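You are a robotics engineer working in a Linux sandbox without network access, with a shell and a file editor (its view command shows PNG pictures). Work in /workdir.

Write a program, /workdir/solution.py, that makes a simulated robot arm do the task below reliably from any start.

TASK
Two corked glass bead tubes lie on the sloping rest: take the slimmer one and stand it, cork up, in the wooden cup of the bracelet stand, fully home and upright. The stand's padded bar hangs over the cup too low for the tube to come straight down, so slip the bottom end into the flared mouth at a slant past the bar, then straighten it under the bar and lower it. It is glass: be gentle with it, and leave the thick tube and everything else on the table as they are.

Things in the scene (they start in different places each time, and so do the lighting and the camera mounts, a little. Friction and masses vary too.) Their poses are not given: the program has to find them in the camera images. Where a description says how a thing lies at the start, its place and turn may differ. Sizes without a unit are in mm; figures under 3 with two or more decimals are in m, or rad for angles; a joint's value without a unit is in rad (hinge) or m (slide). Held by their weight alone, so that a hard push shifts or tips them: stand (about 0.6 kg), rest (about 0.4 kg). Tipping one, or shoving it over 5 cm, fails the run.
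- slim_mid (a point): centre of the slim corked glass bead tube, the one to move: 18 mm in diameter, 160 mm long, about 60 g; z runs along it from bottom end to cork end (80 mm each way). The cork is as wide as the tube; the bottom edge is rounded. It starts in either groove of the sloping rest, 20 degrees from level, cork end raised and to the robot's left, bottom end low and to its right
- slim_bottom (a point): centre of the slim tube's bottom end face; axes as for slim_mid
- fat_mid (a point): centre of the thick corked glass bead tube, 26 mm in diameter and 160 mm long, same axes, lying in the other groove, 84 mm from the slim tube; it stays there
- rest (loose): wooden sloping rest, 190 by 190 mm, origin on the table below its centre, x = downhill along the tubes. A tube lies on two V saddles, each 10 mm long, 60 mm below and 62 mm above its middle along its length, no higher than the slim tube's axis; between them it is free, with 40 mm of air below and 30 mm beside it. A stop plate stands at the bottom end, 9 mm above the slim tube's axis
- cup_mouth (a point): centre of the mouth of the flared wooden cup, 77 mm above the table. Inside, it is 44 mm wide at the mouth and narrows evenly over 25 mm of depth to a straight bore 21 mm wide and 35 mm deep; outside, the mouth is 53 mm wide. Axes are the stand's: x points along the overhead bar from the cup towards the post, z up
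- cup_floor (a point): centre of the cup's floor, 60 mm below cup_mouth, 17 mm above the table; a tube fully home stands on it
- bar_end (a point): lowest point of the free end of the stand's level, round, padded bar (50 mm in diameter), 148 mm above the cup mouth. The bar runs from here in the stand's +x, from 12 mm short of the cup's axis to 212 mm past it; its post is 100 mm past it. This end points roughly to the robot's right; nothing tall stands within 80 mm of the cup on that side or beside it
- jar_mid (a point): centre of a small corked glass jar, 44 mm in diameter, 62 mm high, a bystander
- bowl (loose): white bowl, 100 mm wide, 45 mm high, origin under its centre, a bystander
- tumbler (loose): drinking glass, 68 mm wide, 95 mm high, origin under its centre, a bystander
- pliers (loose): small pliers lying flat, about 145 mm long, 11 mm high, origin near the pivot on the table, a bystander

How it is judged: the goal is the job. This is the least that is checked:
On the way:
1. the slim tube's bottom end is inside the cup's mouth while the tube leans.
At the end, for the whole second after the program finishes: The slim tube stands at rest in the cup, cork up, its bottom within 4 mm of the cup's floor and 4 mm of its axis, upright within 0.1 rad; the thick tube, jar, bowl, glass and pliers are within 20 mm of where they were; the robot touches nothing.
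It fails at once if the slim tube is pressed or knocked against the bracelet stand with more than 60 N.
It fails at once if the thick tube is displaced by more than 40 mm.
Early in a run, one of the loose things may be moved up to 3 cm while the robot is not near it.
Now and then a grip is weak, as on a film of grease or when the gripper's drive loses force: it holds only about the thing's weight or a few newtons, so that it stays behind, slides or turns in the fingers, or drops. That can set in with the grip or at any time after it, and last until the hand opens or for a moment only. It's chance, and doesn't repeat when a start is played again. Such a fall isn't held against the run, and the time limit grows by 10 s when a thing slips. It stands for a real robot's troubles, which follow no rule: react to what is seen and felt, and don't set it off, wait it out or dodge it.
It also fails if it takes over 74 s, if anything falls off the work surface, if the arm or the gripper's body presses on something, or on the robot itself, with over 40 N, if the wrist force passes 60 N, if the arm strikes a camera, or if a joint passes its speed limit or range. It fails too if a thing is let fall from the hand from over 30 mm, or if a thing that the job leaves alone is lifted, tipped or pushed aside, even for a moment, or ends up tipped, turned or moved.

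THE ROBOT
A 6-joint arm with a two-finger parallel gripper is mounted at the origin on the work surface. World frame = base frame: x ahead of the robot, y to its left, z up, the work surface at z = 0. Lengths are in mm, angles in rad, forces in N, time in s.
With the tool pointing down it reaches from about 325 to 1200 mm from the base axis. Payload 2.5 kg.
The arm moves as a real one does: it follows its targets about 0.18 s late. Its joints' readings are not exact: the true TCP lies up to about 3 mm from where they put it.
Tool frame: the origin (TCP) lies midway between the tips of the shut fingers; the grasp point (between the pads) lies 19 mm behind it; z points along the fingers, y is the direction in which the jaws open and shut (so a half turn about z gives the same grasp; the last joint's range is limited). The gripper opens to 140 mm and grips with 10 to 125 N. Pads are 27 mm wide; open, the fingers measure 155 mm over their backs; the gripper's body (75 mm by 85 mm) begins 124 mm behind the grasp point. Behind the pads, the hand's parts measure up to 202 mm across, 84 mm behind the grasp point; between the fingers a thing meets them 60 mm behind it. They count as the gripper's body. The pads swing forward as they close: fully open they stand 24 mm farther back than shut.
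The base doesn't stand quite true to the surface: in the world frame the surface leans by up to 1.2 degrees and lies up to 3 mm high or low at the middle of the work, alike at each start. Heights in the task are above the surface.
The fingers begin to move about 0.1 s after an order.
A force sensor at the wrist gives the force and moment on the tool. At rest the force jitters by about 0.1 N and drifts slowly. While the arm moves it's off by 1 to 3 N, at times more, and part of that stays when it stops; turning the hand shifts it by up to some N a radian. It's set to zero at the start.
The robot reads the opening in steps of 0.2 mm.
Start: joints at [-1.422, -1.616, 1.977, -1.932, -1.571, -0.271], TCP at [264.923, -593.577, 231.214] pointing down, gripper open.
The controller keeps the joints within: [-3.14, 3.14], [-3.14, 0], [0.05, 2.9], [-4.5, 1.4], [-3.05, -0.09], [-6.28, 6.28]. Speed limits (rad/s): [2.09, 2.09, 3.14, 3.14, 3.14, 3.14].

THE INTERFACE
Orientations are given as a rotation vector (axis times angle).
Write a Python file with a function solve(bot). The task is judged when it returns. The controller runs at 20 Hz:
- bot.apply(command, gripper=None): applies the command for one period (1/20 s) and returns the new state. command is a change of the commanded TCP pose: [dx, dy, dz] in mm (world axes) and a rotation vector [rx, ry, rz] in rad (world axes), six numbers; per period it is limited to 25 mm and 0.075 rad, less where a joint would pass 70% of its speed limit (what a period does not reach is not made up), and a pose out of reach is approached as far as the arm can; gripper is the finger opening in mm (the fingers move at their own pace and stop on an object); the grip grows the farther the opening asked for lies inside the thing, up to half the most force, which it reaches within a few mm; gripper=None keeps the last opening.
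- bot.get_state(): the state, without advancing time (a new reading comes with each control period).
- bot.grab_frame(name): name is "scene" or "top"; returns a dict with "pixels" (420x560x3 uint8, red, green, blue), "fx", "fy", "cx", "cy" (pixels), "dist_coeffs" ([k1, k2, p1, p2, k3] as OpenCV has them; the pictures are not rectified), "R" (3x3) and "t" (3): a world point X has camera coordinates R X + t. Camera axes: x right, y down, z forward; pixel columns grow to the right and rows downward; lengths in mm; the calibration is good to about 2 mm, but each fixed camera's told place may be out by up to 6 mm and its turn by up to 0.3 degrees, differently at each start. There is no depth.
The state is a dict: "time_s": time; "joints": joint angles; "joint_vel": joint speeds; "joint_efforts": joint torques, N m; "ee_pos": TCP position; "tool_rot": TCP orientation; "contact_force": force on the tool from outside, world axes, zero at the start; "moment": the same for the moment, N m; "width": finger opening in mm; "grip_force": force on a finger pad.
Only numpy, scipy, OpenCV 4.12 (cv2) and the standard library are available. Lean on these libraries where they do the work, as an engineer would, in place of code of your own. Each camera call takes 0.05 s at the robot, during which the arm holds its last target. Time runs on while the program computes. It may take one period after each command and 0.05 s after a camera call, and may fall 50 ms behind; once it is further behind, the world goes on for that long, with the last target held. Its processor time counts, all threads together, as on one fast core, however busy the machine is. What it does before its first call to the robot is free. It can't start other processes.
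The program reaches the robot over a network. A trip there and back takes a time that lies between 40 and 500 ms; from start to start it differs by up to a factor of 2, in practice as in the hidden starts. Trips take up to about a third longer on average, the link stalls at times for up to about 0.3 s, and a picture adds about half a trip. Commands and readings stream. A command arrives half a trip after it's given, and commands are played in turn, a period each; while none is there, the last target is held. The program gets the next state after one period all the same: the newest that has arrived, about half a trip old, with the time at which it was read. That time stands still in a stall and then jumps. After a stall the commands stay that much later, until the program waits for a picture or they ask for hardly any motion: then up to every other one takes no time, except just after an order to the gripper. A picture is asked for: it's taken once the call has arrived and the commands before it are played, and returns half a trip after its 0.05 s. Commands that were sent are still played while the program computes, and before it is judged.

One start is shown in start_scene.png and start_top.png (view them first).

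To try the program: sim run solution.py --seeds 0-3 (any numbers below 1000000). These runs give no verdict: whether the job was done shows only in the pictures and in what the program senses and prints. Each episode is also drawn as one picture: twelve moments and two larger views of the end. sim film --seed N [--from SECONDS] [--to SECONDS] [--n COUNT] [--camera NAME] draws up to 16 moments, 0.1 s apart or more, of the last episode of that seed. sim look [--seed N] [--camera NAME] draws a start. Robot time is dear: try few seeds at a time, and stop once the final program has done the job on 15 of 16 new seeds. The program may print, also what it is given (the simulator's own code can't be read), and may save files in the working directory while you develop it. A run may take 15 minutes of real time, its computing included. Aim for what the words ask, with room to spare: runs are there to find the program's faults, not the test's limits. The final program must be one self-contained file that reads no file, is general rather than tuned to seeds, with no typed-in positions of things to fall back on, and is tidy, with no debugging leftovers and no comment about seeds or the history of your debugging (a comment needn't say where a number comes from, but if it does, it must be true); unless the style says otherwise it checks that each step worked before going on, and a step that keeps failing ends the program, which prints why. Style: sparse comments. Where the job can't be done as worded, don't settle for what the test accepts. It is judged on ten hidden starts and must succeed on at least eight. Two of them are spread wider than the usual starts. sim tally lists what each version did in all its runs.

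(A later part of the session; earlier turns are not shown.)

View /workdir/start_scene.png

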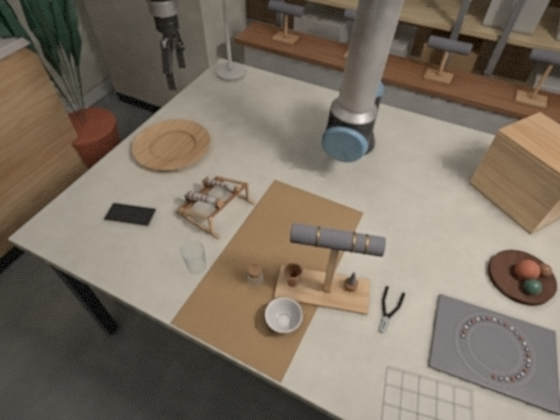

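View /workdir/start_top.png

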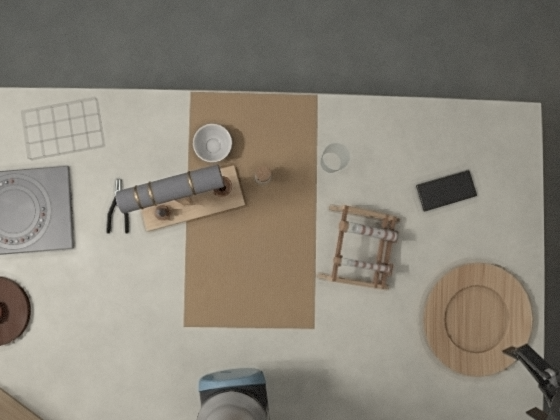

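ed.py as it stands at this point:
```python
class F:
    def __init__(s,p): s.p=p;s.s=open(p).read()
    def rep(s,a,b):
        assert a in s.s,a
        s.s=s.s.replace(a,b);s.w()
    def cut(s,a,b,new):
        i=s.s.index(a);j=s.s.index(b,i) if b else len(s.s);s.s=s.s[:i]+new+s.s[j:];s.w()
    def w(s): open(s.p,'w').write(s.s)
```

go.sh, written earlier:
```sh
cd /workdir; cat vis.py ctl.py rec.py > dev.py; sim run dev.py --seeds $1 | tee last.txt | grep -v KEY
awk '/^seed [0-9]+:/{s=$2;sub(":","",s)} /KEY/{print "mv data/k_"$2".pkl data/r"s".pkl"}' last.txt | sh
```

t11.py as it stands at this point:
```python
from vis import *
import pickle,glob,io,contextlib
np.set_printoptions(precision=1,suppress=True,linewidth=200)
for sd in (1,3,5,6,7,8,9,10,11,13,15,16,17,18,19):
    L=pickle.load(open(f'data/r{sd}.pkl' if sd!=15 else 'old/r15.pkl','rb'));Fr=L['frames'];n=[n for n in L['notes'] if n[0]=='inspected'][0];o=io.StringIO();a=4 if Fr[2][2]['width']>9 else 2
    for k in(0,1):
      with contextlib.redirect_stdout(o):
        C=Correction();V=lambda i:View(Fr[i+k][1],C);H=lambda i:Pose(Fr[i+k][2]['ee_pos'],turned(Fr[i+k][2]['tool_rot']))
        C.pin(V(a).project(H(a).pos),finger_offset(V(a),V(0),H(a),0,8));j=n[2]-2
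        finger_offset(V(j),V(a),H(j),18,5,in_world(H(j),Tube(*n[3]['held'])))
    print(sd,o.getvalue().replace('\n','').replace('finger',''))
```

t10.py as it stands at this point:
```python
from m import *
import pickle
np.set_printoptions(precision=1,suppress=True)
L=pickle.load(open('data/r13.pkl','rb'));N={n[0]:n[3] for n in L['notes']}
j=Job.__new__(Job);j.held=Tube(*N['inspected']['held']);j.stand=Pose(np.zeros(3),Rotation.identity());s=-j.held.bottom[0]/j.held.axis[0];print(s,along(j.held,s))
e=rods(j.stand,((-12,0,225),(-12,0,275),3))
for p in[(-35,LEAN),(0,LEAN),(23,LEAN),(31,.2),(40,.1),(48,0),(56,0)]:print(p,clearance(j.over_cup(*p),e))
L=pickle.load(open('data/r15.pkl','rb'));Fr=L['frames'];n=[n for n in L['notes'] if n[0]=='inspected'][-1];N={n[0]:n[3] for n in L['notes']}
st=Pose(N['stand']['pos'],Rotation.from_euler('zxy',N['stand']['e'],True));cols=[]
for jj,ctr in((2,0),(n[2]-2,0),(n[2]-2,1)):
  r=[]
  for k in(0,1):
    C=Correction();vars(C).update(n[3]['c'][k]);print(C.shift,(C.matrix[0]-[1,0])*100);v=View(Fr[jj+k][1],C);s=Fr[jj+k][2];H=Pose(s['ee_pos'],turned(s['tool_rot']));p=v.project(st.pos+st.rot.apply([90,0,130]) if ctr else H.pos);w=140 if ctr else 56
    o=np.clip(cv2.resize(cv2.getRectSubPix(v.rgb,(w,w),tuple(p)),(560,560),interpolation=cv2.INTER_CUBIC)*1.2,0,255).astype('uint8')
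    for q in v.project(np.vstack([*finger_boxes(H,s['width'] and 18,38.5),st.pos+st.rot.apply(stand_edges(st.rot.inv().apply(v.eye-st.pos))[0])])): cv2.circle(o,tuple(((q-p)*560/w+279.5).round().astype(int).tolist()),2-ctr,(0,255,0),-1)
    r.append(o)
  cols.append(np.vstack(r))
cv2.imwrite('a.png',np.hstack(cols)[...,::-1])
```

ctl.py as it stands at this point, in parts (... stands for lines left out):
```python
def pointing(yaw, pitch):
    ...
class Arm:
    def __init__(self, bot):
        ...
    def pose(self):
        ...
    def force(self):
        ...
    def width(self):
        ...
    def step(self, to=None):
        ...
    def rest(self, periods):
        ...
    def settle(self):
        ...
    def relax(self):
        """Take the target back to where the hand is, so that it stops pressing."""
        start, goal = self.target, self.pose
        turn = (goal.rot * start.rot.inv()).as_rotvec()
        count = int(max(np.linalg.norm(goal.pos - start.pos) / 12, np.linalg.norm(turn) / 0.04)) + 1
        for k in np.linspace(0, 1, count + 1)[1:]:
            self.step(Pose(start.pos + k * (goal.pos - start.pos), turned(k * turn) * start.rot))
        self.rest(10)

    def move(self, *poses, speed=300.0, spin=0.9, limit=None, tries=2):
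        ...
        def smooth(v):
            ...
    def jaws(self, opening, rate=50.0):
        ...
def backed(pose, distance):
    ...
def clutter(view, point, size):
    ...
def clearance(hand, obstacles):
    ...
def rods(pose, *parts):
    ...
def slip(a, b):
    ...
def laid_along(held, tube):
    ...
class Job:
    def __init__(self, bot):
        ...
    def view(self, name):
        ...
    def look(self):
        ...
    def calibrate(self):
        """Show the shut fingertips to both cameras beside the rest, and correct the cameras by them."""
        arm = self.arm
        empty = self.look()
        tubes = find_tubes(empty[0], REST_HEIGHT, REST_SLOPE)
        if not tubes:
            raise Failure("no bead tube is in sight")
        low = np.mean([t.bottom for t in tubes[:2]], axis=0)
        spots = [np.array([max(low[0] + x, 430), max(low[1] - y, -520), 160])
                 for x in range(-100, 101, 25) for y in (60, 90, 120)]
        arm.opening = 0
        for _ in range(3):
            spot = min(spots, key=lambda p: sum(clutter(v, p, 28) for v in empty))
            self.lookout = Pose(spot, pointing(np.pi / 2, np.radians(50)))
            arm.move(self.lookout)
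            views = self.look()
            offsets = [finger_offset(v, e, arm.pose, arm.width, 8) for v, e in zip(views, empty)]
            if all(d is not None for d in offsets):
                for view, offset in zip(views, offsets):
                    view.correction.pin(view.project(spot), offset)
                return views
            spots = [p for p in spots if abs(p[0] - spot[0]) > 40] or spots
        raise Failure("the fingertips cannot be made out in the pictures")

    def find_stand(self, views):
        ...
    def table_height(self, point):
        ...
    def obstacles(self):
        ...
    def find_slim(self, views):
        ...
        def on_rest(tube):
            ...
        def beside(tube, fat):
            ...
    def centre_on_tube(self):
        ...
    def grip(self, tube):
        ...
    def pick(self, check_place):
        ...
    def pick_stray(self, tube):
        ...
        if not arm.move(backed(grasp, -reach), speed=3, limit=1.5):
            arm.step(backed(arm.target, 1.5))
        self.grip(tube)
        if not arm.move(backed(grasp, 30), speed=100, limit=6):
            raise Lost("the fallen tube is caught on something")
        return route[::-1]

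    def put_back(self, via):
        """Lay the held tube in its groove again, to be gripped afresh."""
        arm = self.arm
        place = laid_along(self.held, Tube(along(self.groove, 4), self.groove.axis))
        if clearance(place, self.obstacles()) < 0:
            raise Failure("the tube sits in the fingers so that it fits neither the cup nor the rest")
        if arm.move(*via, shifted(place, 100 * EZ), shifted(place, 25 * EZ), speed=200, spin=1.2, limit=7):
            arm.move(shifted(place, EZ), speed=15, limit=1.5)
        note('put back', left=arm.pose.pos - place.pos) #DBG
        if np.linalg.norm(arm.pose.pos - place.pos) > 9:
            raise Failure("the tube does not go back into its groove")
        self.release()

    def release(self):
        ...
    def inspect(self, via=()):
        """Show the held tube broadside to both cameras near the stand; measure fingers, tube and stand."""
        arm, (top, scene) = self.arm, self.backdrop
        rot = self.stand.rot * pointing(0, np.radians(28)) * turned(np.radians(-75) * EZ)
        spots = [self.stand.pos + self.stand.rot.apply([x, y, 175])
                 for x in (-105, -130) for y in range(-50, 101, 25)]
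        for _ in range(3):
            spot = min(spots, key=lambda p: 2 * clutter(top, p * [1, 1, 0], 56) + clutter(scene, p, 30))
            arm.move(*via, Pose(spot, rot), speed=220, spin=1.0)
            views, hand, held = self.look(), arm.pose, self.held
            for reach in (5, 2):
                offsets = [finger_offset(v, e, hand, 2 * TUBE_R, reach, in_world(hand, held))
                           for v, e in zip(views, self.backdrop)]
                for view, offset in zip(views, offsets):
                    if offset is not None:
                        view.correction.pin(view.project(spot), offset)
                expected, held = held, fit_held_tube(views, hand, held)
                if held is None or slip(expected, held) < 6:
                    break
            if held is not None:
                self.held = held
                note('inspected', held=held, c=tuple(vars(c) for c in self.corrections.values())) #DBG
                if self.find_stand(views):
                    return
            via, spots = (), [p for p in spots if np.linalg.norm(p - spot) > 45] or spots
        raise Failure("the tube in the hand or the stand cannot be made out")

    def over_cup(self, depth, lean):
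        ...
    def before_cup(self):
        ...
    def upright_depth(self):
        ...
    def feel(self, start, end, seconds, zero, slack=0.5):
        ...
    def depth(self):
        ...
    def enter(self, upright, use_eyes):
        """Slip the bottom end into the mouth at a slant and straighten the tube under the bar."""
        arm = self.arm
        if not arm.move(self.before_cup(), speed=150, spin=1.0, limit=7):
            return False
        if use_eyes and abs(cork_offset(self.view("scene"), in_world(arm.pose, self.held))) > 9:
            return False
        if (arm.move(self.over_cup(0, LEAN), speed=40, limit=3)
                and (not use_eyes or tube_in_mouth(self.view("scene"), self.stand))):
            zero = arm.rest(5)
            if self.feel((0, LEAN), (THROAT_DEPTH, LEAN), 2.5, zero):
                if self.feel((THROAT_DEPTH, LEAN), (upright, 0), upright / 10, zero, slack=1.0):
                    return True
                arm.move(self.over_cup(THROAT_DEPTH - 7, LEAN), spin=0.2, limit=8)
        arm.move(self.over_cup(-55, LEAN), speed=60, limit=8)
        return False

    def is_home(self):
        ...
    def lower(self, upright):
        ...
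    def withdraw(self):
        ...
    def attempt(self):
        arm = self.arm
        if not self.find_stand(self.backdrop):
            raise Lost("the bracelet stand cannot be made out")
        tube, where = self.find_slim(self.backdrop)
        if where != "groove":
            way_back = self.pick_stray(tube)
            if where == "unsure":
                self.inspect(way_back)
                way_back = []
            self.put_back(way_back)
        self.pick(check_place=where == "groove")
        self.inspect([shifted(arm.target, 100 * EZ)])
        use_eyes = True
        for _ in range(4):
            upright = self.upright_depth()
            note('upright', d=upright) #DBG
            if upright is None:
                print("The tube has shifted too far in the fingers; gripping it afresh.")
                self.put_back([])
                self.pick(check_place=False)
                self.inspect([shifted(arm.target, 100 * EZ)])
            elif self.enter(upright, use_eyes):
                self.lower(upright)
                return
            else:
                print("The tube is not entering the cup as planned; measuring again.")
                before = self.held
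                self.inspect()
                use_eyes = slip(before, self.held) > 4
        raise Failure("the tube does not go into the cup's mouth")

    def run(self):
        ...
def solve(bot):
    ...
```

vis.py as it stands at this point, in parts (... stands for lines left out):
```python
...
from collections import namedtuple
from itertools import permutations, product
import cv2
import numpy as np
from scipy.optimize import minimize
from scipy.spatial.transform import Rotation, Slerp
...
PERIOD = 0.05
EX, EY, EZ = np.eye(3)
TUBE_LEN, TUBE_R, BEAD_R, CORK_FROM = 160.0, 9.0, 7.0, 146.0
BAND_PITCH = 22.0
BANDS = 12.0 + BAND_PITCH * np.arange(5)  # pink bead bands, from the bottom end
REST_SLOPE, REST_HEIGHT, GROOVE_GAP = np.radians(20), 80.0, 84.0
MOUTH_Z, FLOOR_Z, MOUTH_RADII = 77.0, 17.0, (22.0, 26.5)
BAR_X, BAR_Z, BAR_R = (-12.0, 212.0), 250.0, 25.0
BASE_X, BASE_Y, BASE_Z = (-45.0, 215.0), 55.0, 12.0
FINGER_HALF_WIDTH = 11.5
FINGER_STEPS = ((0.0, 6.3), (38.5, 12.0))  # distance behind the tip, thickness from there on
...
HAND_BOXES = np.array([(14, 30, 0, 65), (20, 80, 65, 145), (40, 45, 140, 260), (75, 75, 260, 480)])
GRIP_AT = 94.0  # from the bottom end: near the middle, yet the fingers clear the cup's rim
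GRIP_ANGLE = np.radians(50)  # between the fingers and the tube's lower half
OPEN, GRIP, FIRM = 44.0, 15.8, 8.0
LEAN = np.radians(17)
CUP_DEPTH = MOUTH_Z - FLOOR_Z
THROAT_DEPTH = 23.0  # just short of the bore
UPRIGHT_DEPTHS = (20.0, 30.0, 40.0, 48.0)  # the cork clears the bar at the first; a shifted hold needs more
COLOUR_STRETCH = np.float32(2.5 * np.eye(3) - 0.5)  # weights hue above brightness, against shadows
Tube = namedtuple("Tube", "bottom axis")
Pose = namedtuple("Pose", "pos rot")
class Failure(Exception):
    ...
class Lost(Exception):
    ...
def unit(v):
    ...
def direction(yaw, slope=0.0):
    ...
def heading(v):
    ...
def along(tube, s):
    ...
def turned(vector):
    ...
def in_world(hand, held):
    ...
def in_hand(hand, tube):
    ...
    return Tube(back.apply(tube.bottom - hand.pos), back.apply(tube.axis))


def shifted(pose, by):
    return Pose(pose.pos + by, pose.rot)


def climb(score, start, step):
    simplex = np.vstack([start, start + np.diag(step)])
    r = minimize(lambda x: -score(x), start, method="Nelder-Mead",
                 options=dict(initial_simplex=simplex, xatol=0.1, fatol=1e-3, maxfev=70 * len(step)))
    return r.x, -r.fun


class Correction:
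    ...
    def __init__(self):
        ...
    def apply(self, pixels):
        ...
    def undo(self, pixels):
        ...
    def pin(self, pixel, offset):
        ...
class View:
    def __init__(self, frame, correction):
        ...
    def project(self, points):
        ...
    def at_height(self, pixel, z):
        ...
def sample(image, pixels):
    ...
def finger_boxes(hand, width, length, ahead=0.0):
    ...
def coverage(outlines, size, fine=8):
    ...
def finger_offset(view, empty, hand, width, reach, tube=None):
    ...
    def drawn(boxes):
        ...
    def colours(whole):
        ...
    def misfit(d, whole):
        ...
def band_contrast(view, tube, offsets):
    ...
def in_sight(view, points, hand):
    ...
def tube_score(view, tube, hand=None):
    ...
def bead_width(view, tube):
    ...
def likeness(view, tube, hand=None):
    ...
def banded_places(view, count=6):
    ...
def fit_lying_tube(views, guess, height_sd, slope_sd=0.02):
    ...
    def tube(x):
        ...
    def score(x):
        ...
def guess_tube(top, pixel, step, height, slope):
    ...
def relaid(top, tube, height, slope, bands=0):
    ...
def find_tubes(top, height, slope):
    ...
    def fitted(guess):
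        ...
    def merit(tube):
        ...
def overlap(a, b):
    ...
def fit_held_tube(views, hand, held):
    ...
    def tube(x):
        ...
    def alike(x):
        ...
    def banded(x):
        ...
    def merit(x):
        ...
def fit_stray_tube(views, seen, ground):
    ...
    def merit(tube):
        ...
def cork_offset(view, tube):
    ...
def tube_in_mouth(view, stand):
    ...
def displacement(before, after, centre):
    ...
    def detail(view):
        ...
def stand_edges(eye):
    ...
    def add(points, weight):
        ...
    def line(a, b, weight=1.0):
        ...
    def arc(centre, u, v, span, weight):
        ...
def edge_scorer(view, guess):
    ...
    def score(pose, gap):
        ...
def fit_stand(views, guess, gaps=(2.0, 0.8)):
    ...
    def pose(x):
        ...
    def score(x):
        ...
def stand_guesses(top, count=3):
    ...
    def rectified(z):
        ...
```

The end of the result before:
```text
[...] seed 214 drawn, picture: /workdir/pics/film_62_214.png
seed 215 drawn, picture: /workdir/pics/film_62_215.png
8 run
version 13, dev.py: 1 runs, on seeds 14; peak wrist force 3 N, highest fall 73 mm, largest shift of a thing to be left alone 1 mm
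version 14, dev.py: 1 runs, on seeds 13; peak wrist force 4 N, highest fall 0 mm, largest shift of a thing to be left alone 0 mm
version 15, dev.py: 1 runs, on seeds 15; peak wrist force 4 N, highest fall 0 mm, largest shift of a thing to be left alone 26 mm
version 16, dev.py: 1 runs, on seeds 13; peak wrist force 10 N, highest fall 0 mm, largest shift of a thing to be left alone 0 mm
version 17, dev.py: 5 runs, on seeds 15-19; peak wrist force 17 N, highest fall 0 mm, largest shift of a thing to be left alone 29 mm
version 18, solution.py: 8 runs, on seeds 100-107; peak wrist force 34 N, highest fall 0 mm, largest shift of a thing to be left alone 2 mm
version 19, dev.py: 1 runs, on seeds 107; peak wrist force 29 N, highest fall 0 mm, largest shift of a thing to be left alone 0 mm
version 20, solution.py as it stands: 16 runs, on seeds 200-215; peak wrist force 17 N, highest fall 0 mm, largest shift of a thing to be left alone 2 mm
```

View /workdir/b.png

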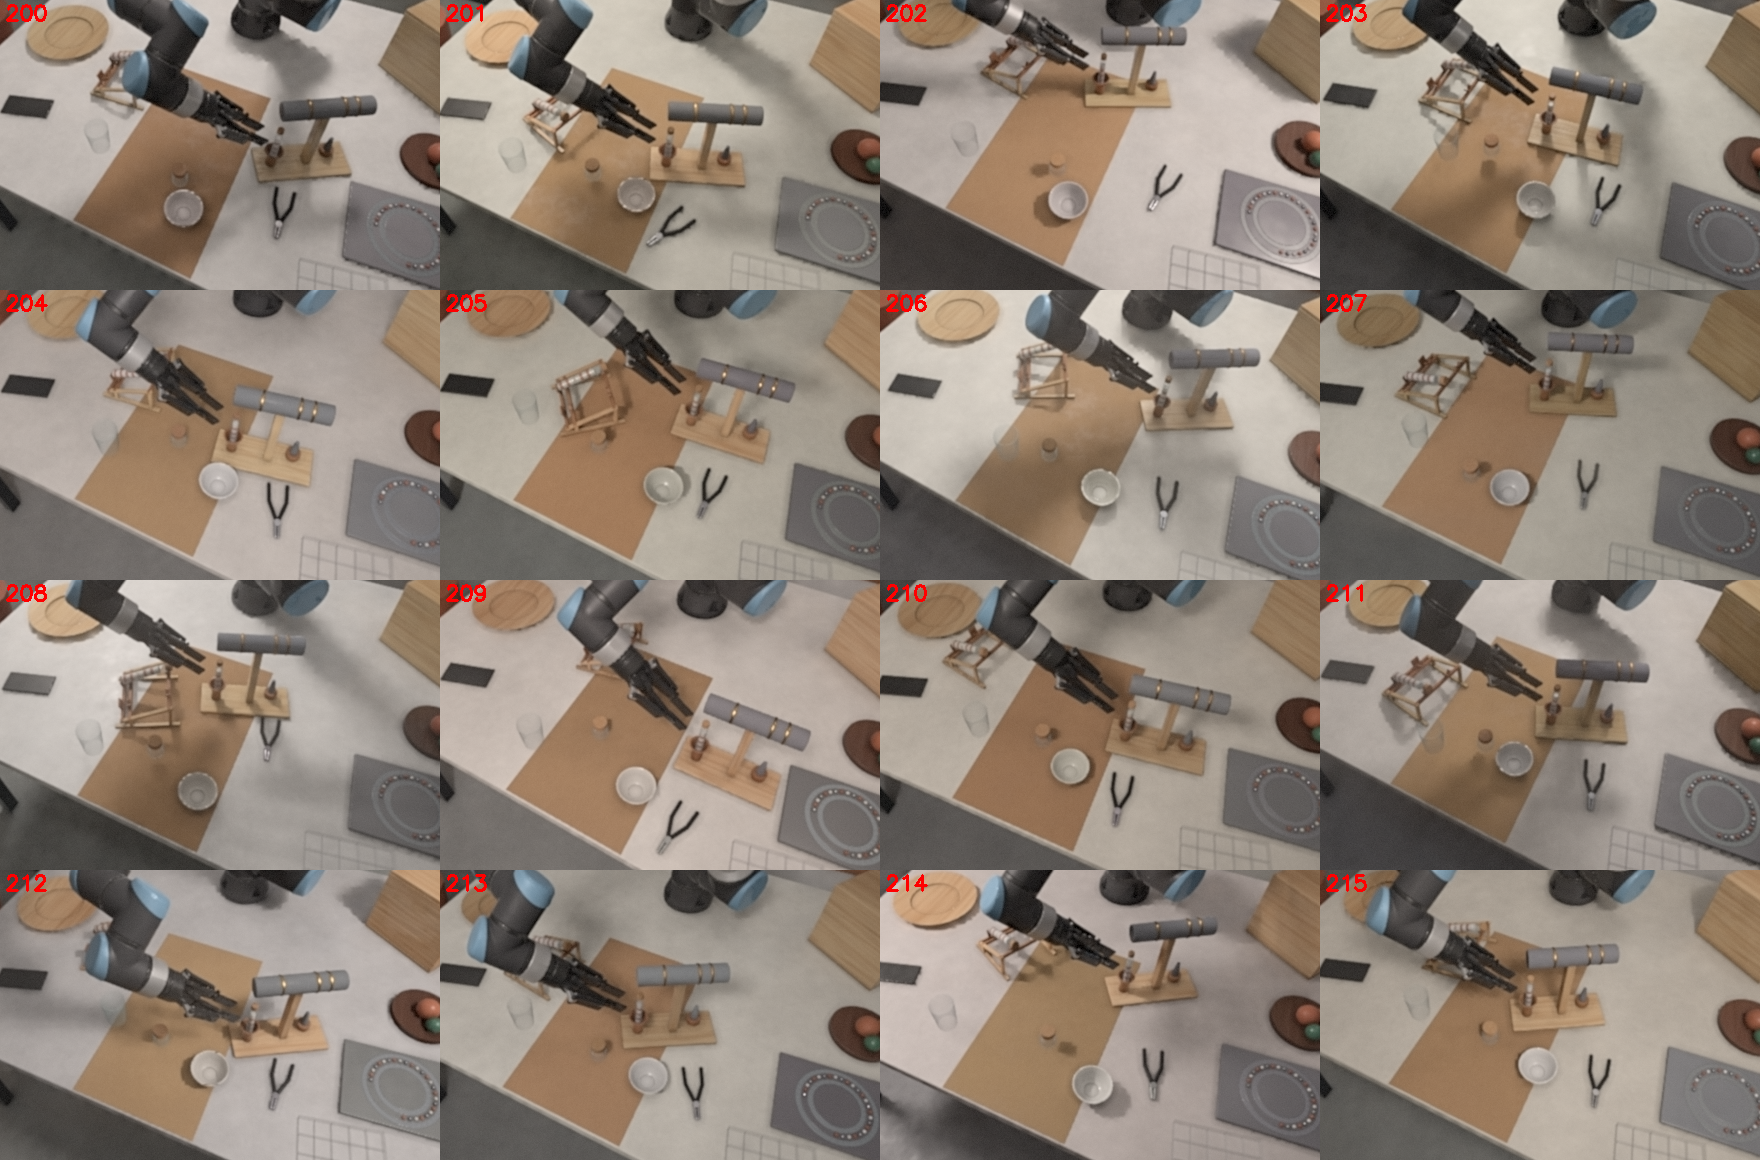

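```bash
cd /workdir; sim tally | cut -c1-170; cat > t13.py <<'E'
import pickle,cv2,numpy as np
rows=[]
for p in('old/r15.pkl','data/r15.pkl'):
    F=[f for f in pickle.load(open(p,'rb'))['frames'] if f[0]=='scene'];F=[F[i] for i in(0,2,3,-1)]
    rows.append(np.hstack([cv2.putText(f[1]['pixels'][:,60:520].copy(),'%.1f'%f[2]['time_s'],(5,25),0,.8,(255,0,0),2) for f in F]))
cv2.imwrite('a.png',np.vstack(rows)[...,::-1])
E
python3 t13.py; grep -nE 'note\(|DBG|seed|open\(' solution.py
```

View /workdir/a.png

```text
versions 1-8: 24 runs
version 9, dev.py: 1 runs, on seeds 8; peak wrist force 12 N, highest fall 3 mm, largest shift of a thing to be left alone 134 mm
version 10, dev.py: 1 runs, on seeds 12; peak wrist force 44 N, highest fall 160 mm, largest shift of a thing to be left alone 92 mm
version 11, dev.py: 1 runs, on seeds 11; peak wrist force 19 N, highest fall 8 mm, largest shift of a thing to be left alone 0 mm
version 12, dev.py: 1 runs, on seeds 13; peak wrist force 4 N, highest fall 0 mm, largest shift of a thing to be left alone 0 mm
version 13, dev.py: 1 runs, on seeds 14; peak wrist force 3 N, highest fall 73 mm, largest shift of a thing to be left alone 1 mm
version 14, dev.py: 1 runs, on seeds 13; peak wrist force 4 N, highest fall 0 mm, largest shift of a thing to be left alone 0 mm
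version 15, dev.py: 1 runs, on seeds 15; peak wrist force 4 N, highest fall 0 mm, largest shift of a thing to be left alone 26 mm
version 16, dev.py: 1 runs, on seeds 13; peak wrist force 10 N, highest fall 0 mm, largest shift of a thing to be left alone 0 mm
version 17, dev.py: 5 runs, on seeds 15-19; peak wrist force 17 N, highest fall 0 mm, largest shift of a thing to be left alone 29 mm
version 18, solution.py: 8 runs, on seeds 100-107; peak wrist force 34 N, highest fall 0 mm, largest shift of a thing to be left alone 2 mm
version 19, dev.py: 1 runs, on seeds 107; peak wrist force 29 N, highest fall 0 mm, largest shift of a thing to be left alone 0 mm
version 20, solution.py as it stands: 16 runs, on seeds 200-215; peak wrist force 17 N, highest fall 0 mm, largest shift of a thing to be left alone 2 mm
```

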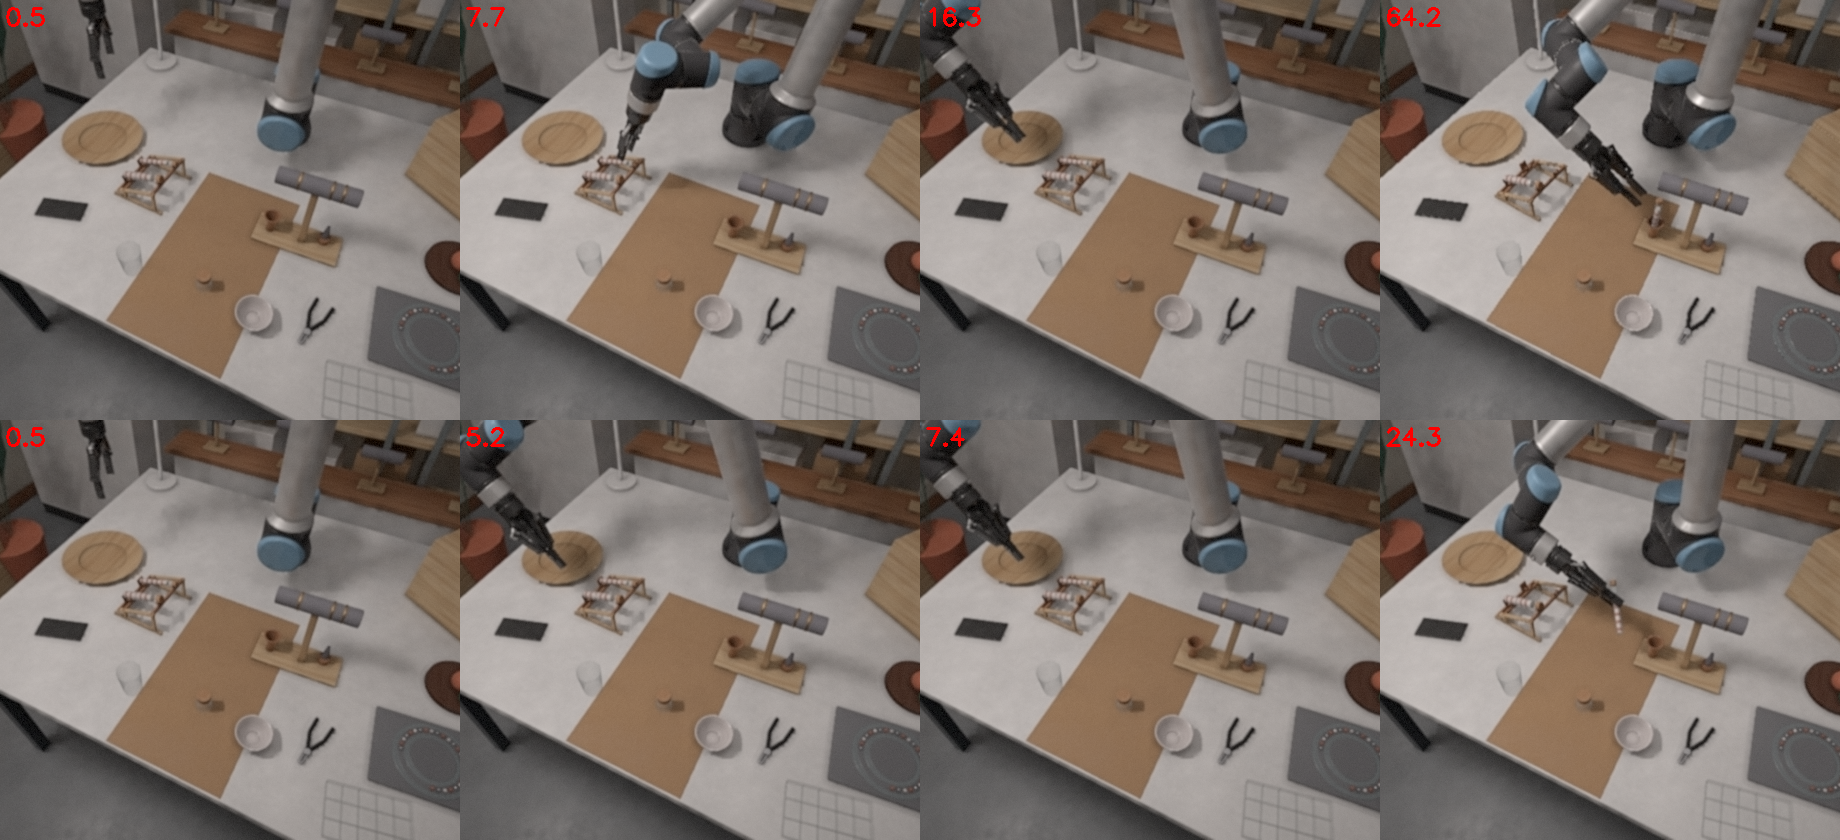

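```bash
cd /workdir; cat > t13.py <<'E'
import pickle,cv2,numpy as np
rows=[]
for p in('data/r8.pkl','old/r15.pkl','data/r18.pkl'):
    r=[]
    for n in('scene','top'):
        F=[f[1]['pixels'] for f in pickle.load(open(p,'rb'))['frames'] if f[0]==n];r+=[F[0][:,40:520],F[-1][:,40:520]]
    rows.append(np.hstack(r))
cv2.imwrite('a.png',np.vstack(rows)[...,::-1])
E
python3 t13.py
```

View /workdir/a.png

View /workdir/pics/film_25_8.png

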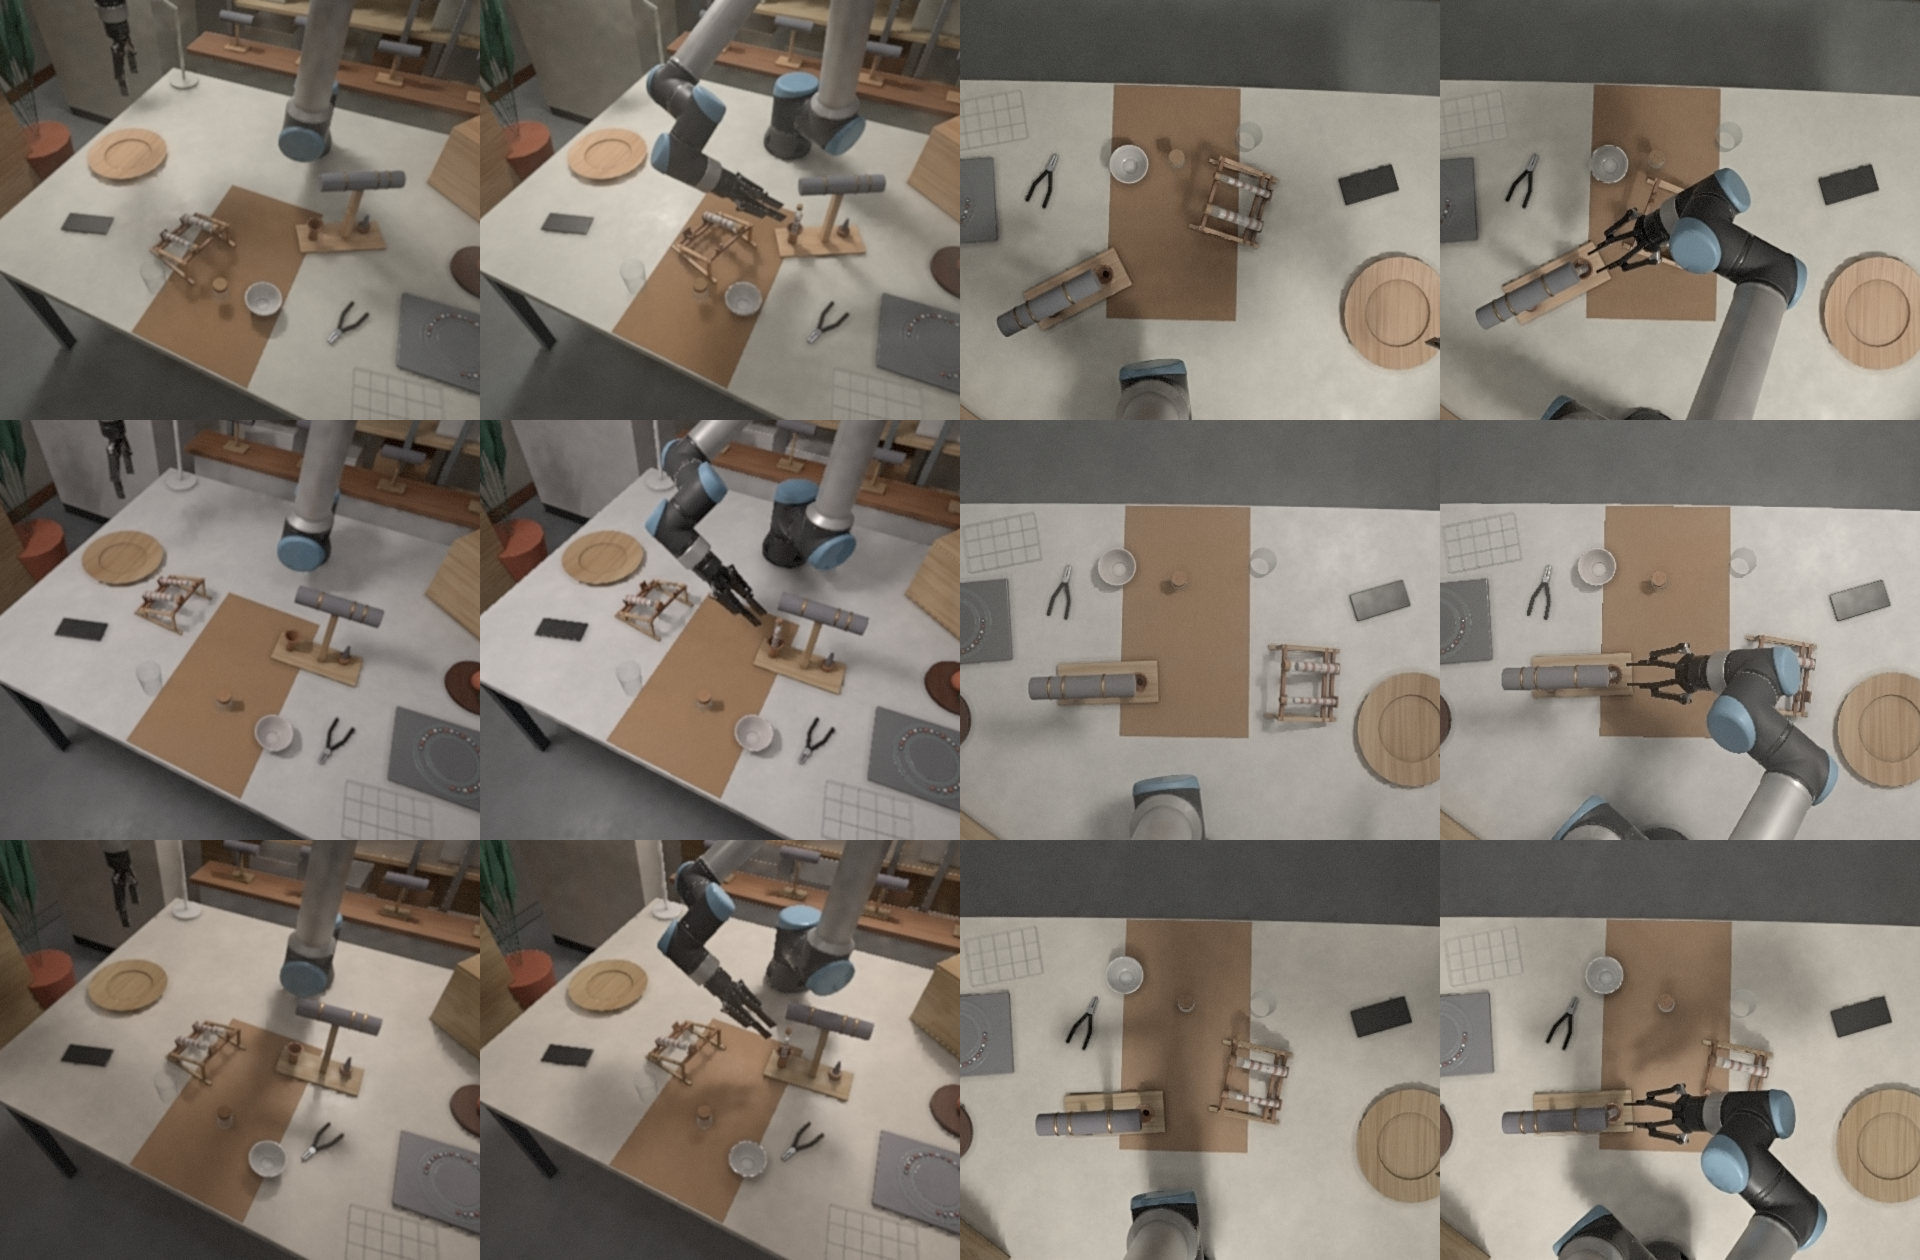

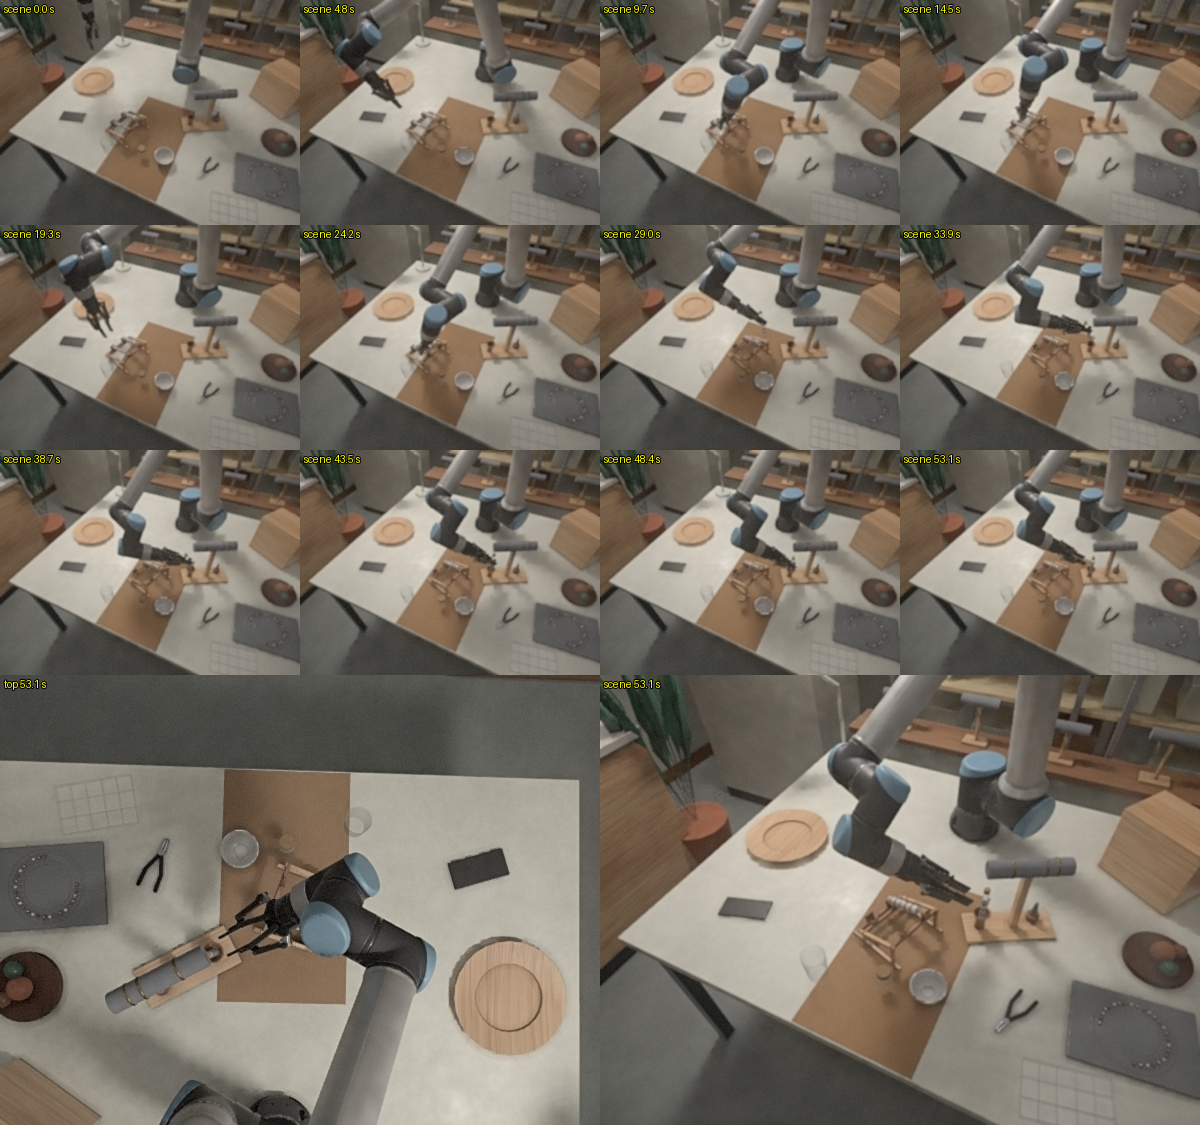

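```bash
cd /workdir; export OMP_NUM_THREADS=1; cat > t14.py <<'E'
from vis import *
import pickle,sys
for p in sys.argv[1:]:
    L=pickle.load(open(p,'rb'));N={n[0]:n for n in L['notes']};held=Tube(*N['closed'][3]['held']);S=L['states'][N['closed'][1]:N['felt'][1]]
    B=np.array([in_world(Pose(s['ee_pos'],turned(s['tool_rot'])),held).bottom for s in S])
    m=(np.linalg.norm((B-B[0])[:,:2],axis=1)>40)&(np.linalg.norm((B-N['stand'][3]['pos'])[:,:2],axis=1)>80)
    print(p,'lowest glass in transit',(B[m,2].min()-9).round(),'(thick cork top ~126)')
E
python3 t14.py data/r8.pkl old/r15.pkl data/r1[6-9].pkl
python3 - <<'E'
from ed import F
f=F('vis.py');c=F('ctl.py')
f.rep("LEAN = np","CARRY_Z = 165.0  # for the tube's lower end; the thick tube's cork reaches about 126\nLEAN = np")
c.rep("    def put_back(self, via):",'''    def carried(self, *poses):
        """Waypoints through the poses, raised where the turning tube would dip towards things on the table."""
        route = [poses[0]]
        for a, b in zip(poses, poses[1:]):
            for k in np.linspace(0, 1, 7)[1:-1]:
                pose = blended(a, b, k)
                low = min(along(in_world(pose, self.held), [0, TUBE_LEN]), key=lambda end: end[2])
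                by_cup = np.linalg.norm((low - self.stand.pos)[:2]) < 65
                route.append(pose if by_cup else shifted(pose, max(CARRY_Z - low[2], 0) * EZ))
            route.append(b)
        return route

    def raised(self, pose):
        lowest = along(in_world(pose, self.held), [0, TUBE_LEN])[:, 2].min()
        return shifted(pose, max(CARRY_Z - lowest, 0) * EZ)

    def put_back(self, via):''')
c.rep('''                low = min(along(in_world(pose, self.held), [0, TUBE_LEN]), key=lambda end: end[2])
                by_cup = np.linalg.norm((low - self.stand.pos)[:2]) < 65
                route.append(pose if by_cup else shifted(pose, max(CARRY_Z - low[2], 0) * EZ))
''','''                by_cup = np.linalg.norm((in_world(pose, self.held).bottom - self.stand.pos)[:2]) < 65
                route.append(pose if by_cup else self.raised(pose))
''')
f.rep("def climb(",'''def blended(a, b, k):
    return Pose(a.pos + k * (b.pos - a.pos), turned(k * (b.rot * a.rot.inv()).as_rotvec()) * a.rot)


def climb(''')
c.rep("        turn = (goal.rot * start.rot.inv()).as_rotvec()\n","        turn = (goal.rot * start.rot.inv()).magnitude()\n");c.rep("np.linalg.norm(turn) / 0.04","turn / 0.04")
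c.rep("Pose(start.pos + k * (goal.pos - start.pos), turned(k * turn) * start.rot)","blended(start, goal, k)")
c.rep("        if arm.move(*via, shifted(place, 100 * EZ), shifted(place, 25 * EZ),","        route = self.carried(*map(self.raised, via or [arm.target]), self.raised(place))\n        if arm.move(*route, shifted(place, 25 * EZ),")
c.rep("[x, y, 175]","[x, y, 200]")
c.rep("            arm.move(*via, Pose(spot, rot), speed=220, spin=1.0)","            route = [self.raised(p) for p in via] or [arm.target]\n            arm.move(*self.carried(*route, self.raised(Pose(spot, rot))), speed=220, spin=1.0)")
c.rep("view.correction.pin(view.project(spot), offset)\n                expected","view.correction.pin(view.project(hand.pos), offset)\n                expected")
c.rep("self.inspect([shifted(arm.target, 100 * EZ)])","self.inspect([arm.target])")
c.rep("arm.move(self.before_cup(), speed=150","arm.move(*self.carried(arm.target, self.before_cup()), speed=150")
E
bash go.sh 8,15,107 "" 'finger \[|displ|upright|felt|mouth'; python3 t14.py data/r{8,15,107}.pkl; sim tally | tail -1
```

```text
data/r8.pkl lowest glass in transit 98.0 (thick cork top ~126)
old/r15.pkl lowest glass in transit 98.0 (thick cork top ~126)
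data/r16.pkl lowest glass in transit 106.0 (thick cork top ~126)
data/r17.pkl lowest glass in transit 106.0 (thick cork top ~126)
data/r18.pkl lowest glass in transit 97.0 (thick cork top ~126)
data/r19.pkl lowest glass in transit 104.0 (thick cork top ~126)
seed 8: ran (41.89 s, 2.85 s of it while the program computed)
  peaks (forces smoothed over 0.04 s; joint_speed as a share of its limit): {'wrist_N': 15.5, 'joint_speed': 0.38}
  printed:
    4.0 stand pos=[462.88 173.03  -7.2 ] e=[118.54   0.31  -0.67] sc=0.4
    4.0 tube tube=.. prior=80.74 mid=[ 679.86 -168.4    78.66] yaw=74.43 sc=[0.61 0.14] w=[13.5 23. ]
    12.8 closed held=.. f=[-0.42  0.82  2.39] g=25.32
      held [-0.6 -2.5 -1. ] [1.91, 1.95, 1.95, 1.54] [0.78, 0.61] [0.37 0.19]
    16.9 inspected held=.. c=..
    16.9 stand pos=[461.53 172.77  -4.84] e=[118.72   0.63  -0.49] sc=0.39
      cork -1.0 0.22
    37.5 stopped depth=59.91 gave=[ 0.15 -0.15  0.  ] f=[-0.28 -0.45  4.15]
      cork 5.0 0.22
    The slim tube stands in the cup.
seed 15: ran (42.76 s, 2.98 s of it while the program computed)
  peaks (forces smoothed over 0.04 s; joint_speed as a share of its limit): {'wrist_N': 18.8, 'joint_speed': 0.38}
  printed:
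    3.2 stand pos=[472.98 114.28  -5.49] e=[93.03  0.43 -0.75] sc=0.39
    3.2 tube tube=.. prior=77.5 mid=[ 433.63 -309.24   74.96] yaw=87.3 sc=[0.45 0.18] w=[13.5 20. ]
    12.2 centred by=-1.47 push=-0.74
    13.0 closed held=.. f=[-0.93  0.73  2.28] g=24.95
      held [-0.4 -0.2  0.9] [2.02, 2.02, 2.0, 1.98] [0.82, 0.68] [0.35 0.17]
    16.6 inspected held=.. c=..
    16.6 stand pos=[493.45 132.95  -3.18] e=[93.04  0.46 -0.8 ] sc=0.39
      cork 0.0 0.29
    38.3 stopped depth=60.32 gave=[0. 0. 0.] f=[-0.3   0.2   3.31]
      cork 0.0 0.25
    The slim tube stands in the cup.
seed 107: ran (41.89 s, 3.23 s of it while the program computed)
  peaks (forces smoothed over 0.04 s; joint_speed as a share of its limit): {'wrist_N': 13.03, 'joint_speed': 0.37}
  printed:
    3.4 stand pos=[515.82 187.5   -5.59] e=[116.56   0.93  -0.44] sc=0.44
    3.4 tube tube=.. prior=76.48 mid=[ 579.33 -280.43   76.83] yaw=102.92 sc=[0.48 0.22] w=[13.5 21. ]
    11.8 centred by=-2.4 push=-0.89
    12.7 closed held=.. f=[-0.79  0.99  1.92] g=25.04
      held [-2.3 -0.6  0.7] [1.82, 1.84, 1.59, 1.6] [0.72, 0.73] [0.22 0.16]
    16.3 inspected held=.. c=..
    16.3 stand pos=[503.4  167.81  -8.44] e=[117.08   0.67  -0.55] sc=0.42
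      cork -2.0 0.29
    37.4 stopped depth=59.16 gave=[0. 0. 0.] f=[-0.24 -0.09  3.04]
      cork 4.0 0.36
    The slim tube stands in the cup.
seed 8 drawn, picture: /workdir/pics/film_65_8.png
seed 15 drawn, picture: /workdir/pics/film_65_15.png
seed 107 drawn, picture: /workdir/pics/film_65_107.png
3 run
data/r8.pkl lowest glass in transit 154.0 (thick cork top ~126)
data/r15.pkl lowest glass in transit 153.0 (thick cork top ~126)
data/r107.pkl lowest glass in transit 152.0 (thick cork top ~126)
version 21, dev.py: 3 runs, on seeds 8,15,107; peak wrist force 19 N, highest fall 0 mm, largest shift of a thing to be left alone 1 mm
```

```bash
cd /workdir; bash go.sh 9 "('closed',46,10,30)" 'finger \[|displ|upright|felt|mouth'; sim tally | tail -1
```

```text
seed 9: ran (74.43 s, 4.66 s of it while the program computed)
  peaks (forces smoothed over 0.04 s; joint_speed as a share of its limit): {'wrist_N': 22.6, 'joint_speed': 0.39}
  printed:
    3.1 stand pos=[627.13 214.48   3.63] e=[118.06   1.08  -0.7 ] sc=0.43
    3.1 tube tube=.. prior=74.29 mid=[ 523.38 -263.85   75.39] yaw=92.82 sc=[0.59 0.24] w=[13. 21.]
    10.8 centred by=-2.47 push=-1.16
    11.7 closed held=.. f=[-1.12  0.52  1.76] g=25.22
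    15.1 lost why=the tube slipped out of the fingers at=[595.04  37.56 203.93]
    Looking again: the tube slipped out of the fingers.
    17.7 stand pos=[627.25 214.38   3.37] e=[118.11   1.04  -0.7 ] sc=0.42
    17.7 stray mid=[546.35  84.9   10.06] axis=[-0.89  0.45  0.  ] sc=[2.93 2.92] ground=1.06
    29.3 closed held=.. f=[-0.85  0.29  2.05] g=19.39
    38.0 put back left=[ 0.2  -0.15  3.92]
    44.4 centred by=-1.32 push=-1.1
    45.2 closed held=.. f=[-1.2  -0.18  1.01] g=25.08
      held [ 2.5 -1.7  0.4] [2.3, 2.3, 1.75, 1.57] [0.81, 0.8] [0.34 0.34]
    48.9 inspected held=.. c=..
    48.9 stand pos=[627.52 217.35   1.12] e=[118.28   0.68  -0.96] sc=0.44
      cork 0.0 0.31
    70.0 stopped depth=60.15 gave=[-0.03 -0.02  0.  ] f=[-0.79 -0.43  3.93]
      cork 5.0 0.31
    The slim tube stands in the cup.
seed 9 drawn, picture: /workdir/pics/film_66_9.png
1 run
version 22, dev.py: 1 runs, on seeds 9; peak wrist force 23 N, highest fall 110 mm, largest shift of a thing to be left alone 2 mm
```

```bash
cd /workdir; cat vis.py ctl.py | grep -v '#DBG' > solution.py; python3 -m pyflakes solution.py; grep -nE 'note\(|DBG|seed|open\(' solution.py; sim run solution.py --seeds 300-307 | grep -v -e drawn -e printed; sim tally | tail -1
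```

```text
seed 300: ran (52.23 s, 8.19 s of it while the program computed)
  peaks (forces smoothed over 0.04 s; joint_speed as a share of its limit): {'wrist_N': 12.09, 'joint_speed': 0.38}
    Looking again: the tube is not seen standing in the cup.
    Looking again: the slim tube is nowhere in sight.
    Looking again: the slim tube is nowhere in sight.
    Looking again: the slim tube is nowhere in sight.
    Stopped: the slim tube is nowhere in sight.
seed 301: ran (42.39 s, 2.97 s of it while the program computed)
  peaks (forces smoothed over 0.04 s; joint_speed as a share of its limit): {'wrist_N': 10.69, 'joint_speed': 0.4}
    The slim tube stands in the cup.
seed 302: ran (42.39 s, 2.83 s of it while the program computed)
  peaks (forces smoothed over 0.04 s; joint_speed as a share of its limit): {'wrist_N': 14.41, 'joint_speed': 0.4}
    The slim tube stands in the cup.
seed 303: ran (41.47 s, 2.88 s of it while the program computed)
  peaks (forces smoothed over 0.04 s; joint_speed as a share of its limit): {'wrist_N': 13.33, 'joint_speed': 0.35}
    The slim tube stands in the cup.
seed 304: ran (43.99 s, 2.97 s of it while the program computed)
  peaks (forces smoothed over 0.04 s; joint_speed as a share of its limit): {'wrist_N': 14.54, 'joint_speed': 0.44}
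    Looking again: the bracelet stand cannot be made out.
    The slim tube stands in the cup.
seed 305: ran (41.08 s, 2.81 s of it while the program computed)
  peaks (forces smoothed over 0.04 s; joint_speed as a share of its limit): {'wrist_N': 10.13, 'joint_speed': 0.38}
    The slim tube stands in the cup.
seed 306: ran (42.41 s, 2.74 s of it while the program computed)
  peaks (forces smoothed over 0.04 s; joint_speed as a share of its limit): {'wrist_N': 15.17, 'joint_speed': 0.4}
    The slim tube stands in the cup.
seed 307: ran (42.7 s, 2.87 s of it while the program computed)
  peaks (forces smoothed over 0.04 s; joint_speed as a share of its limit): {'wrist_N': 13.55, 'joint_speed': 0.36}
    The slim tube stands in the cup.
8 run
version 23, solution.py as it stands: 8 runs, on seeds 300-307; peak wrist force 15 N, highest fall 0 mm, largest shift of a thing to be left alone 1 mm
```

```bash
cd /workdir; cp pics/film_*_300.png a.png
```

View /workdir/a.png

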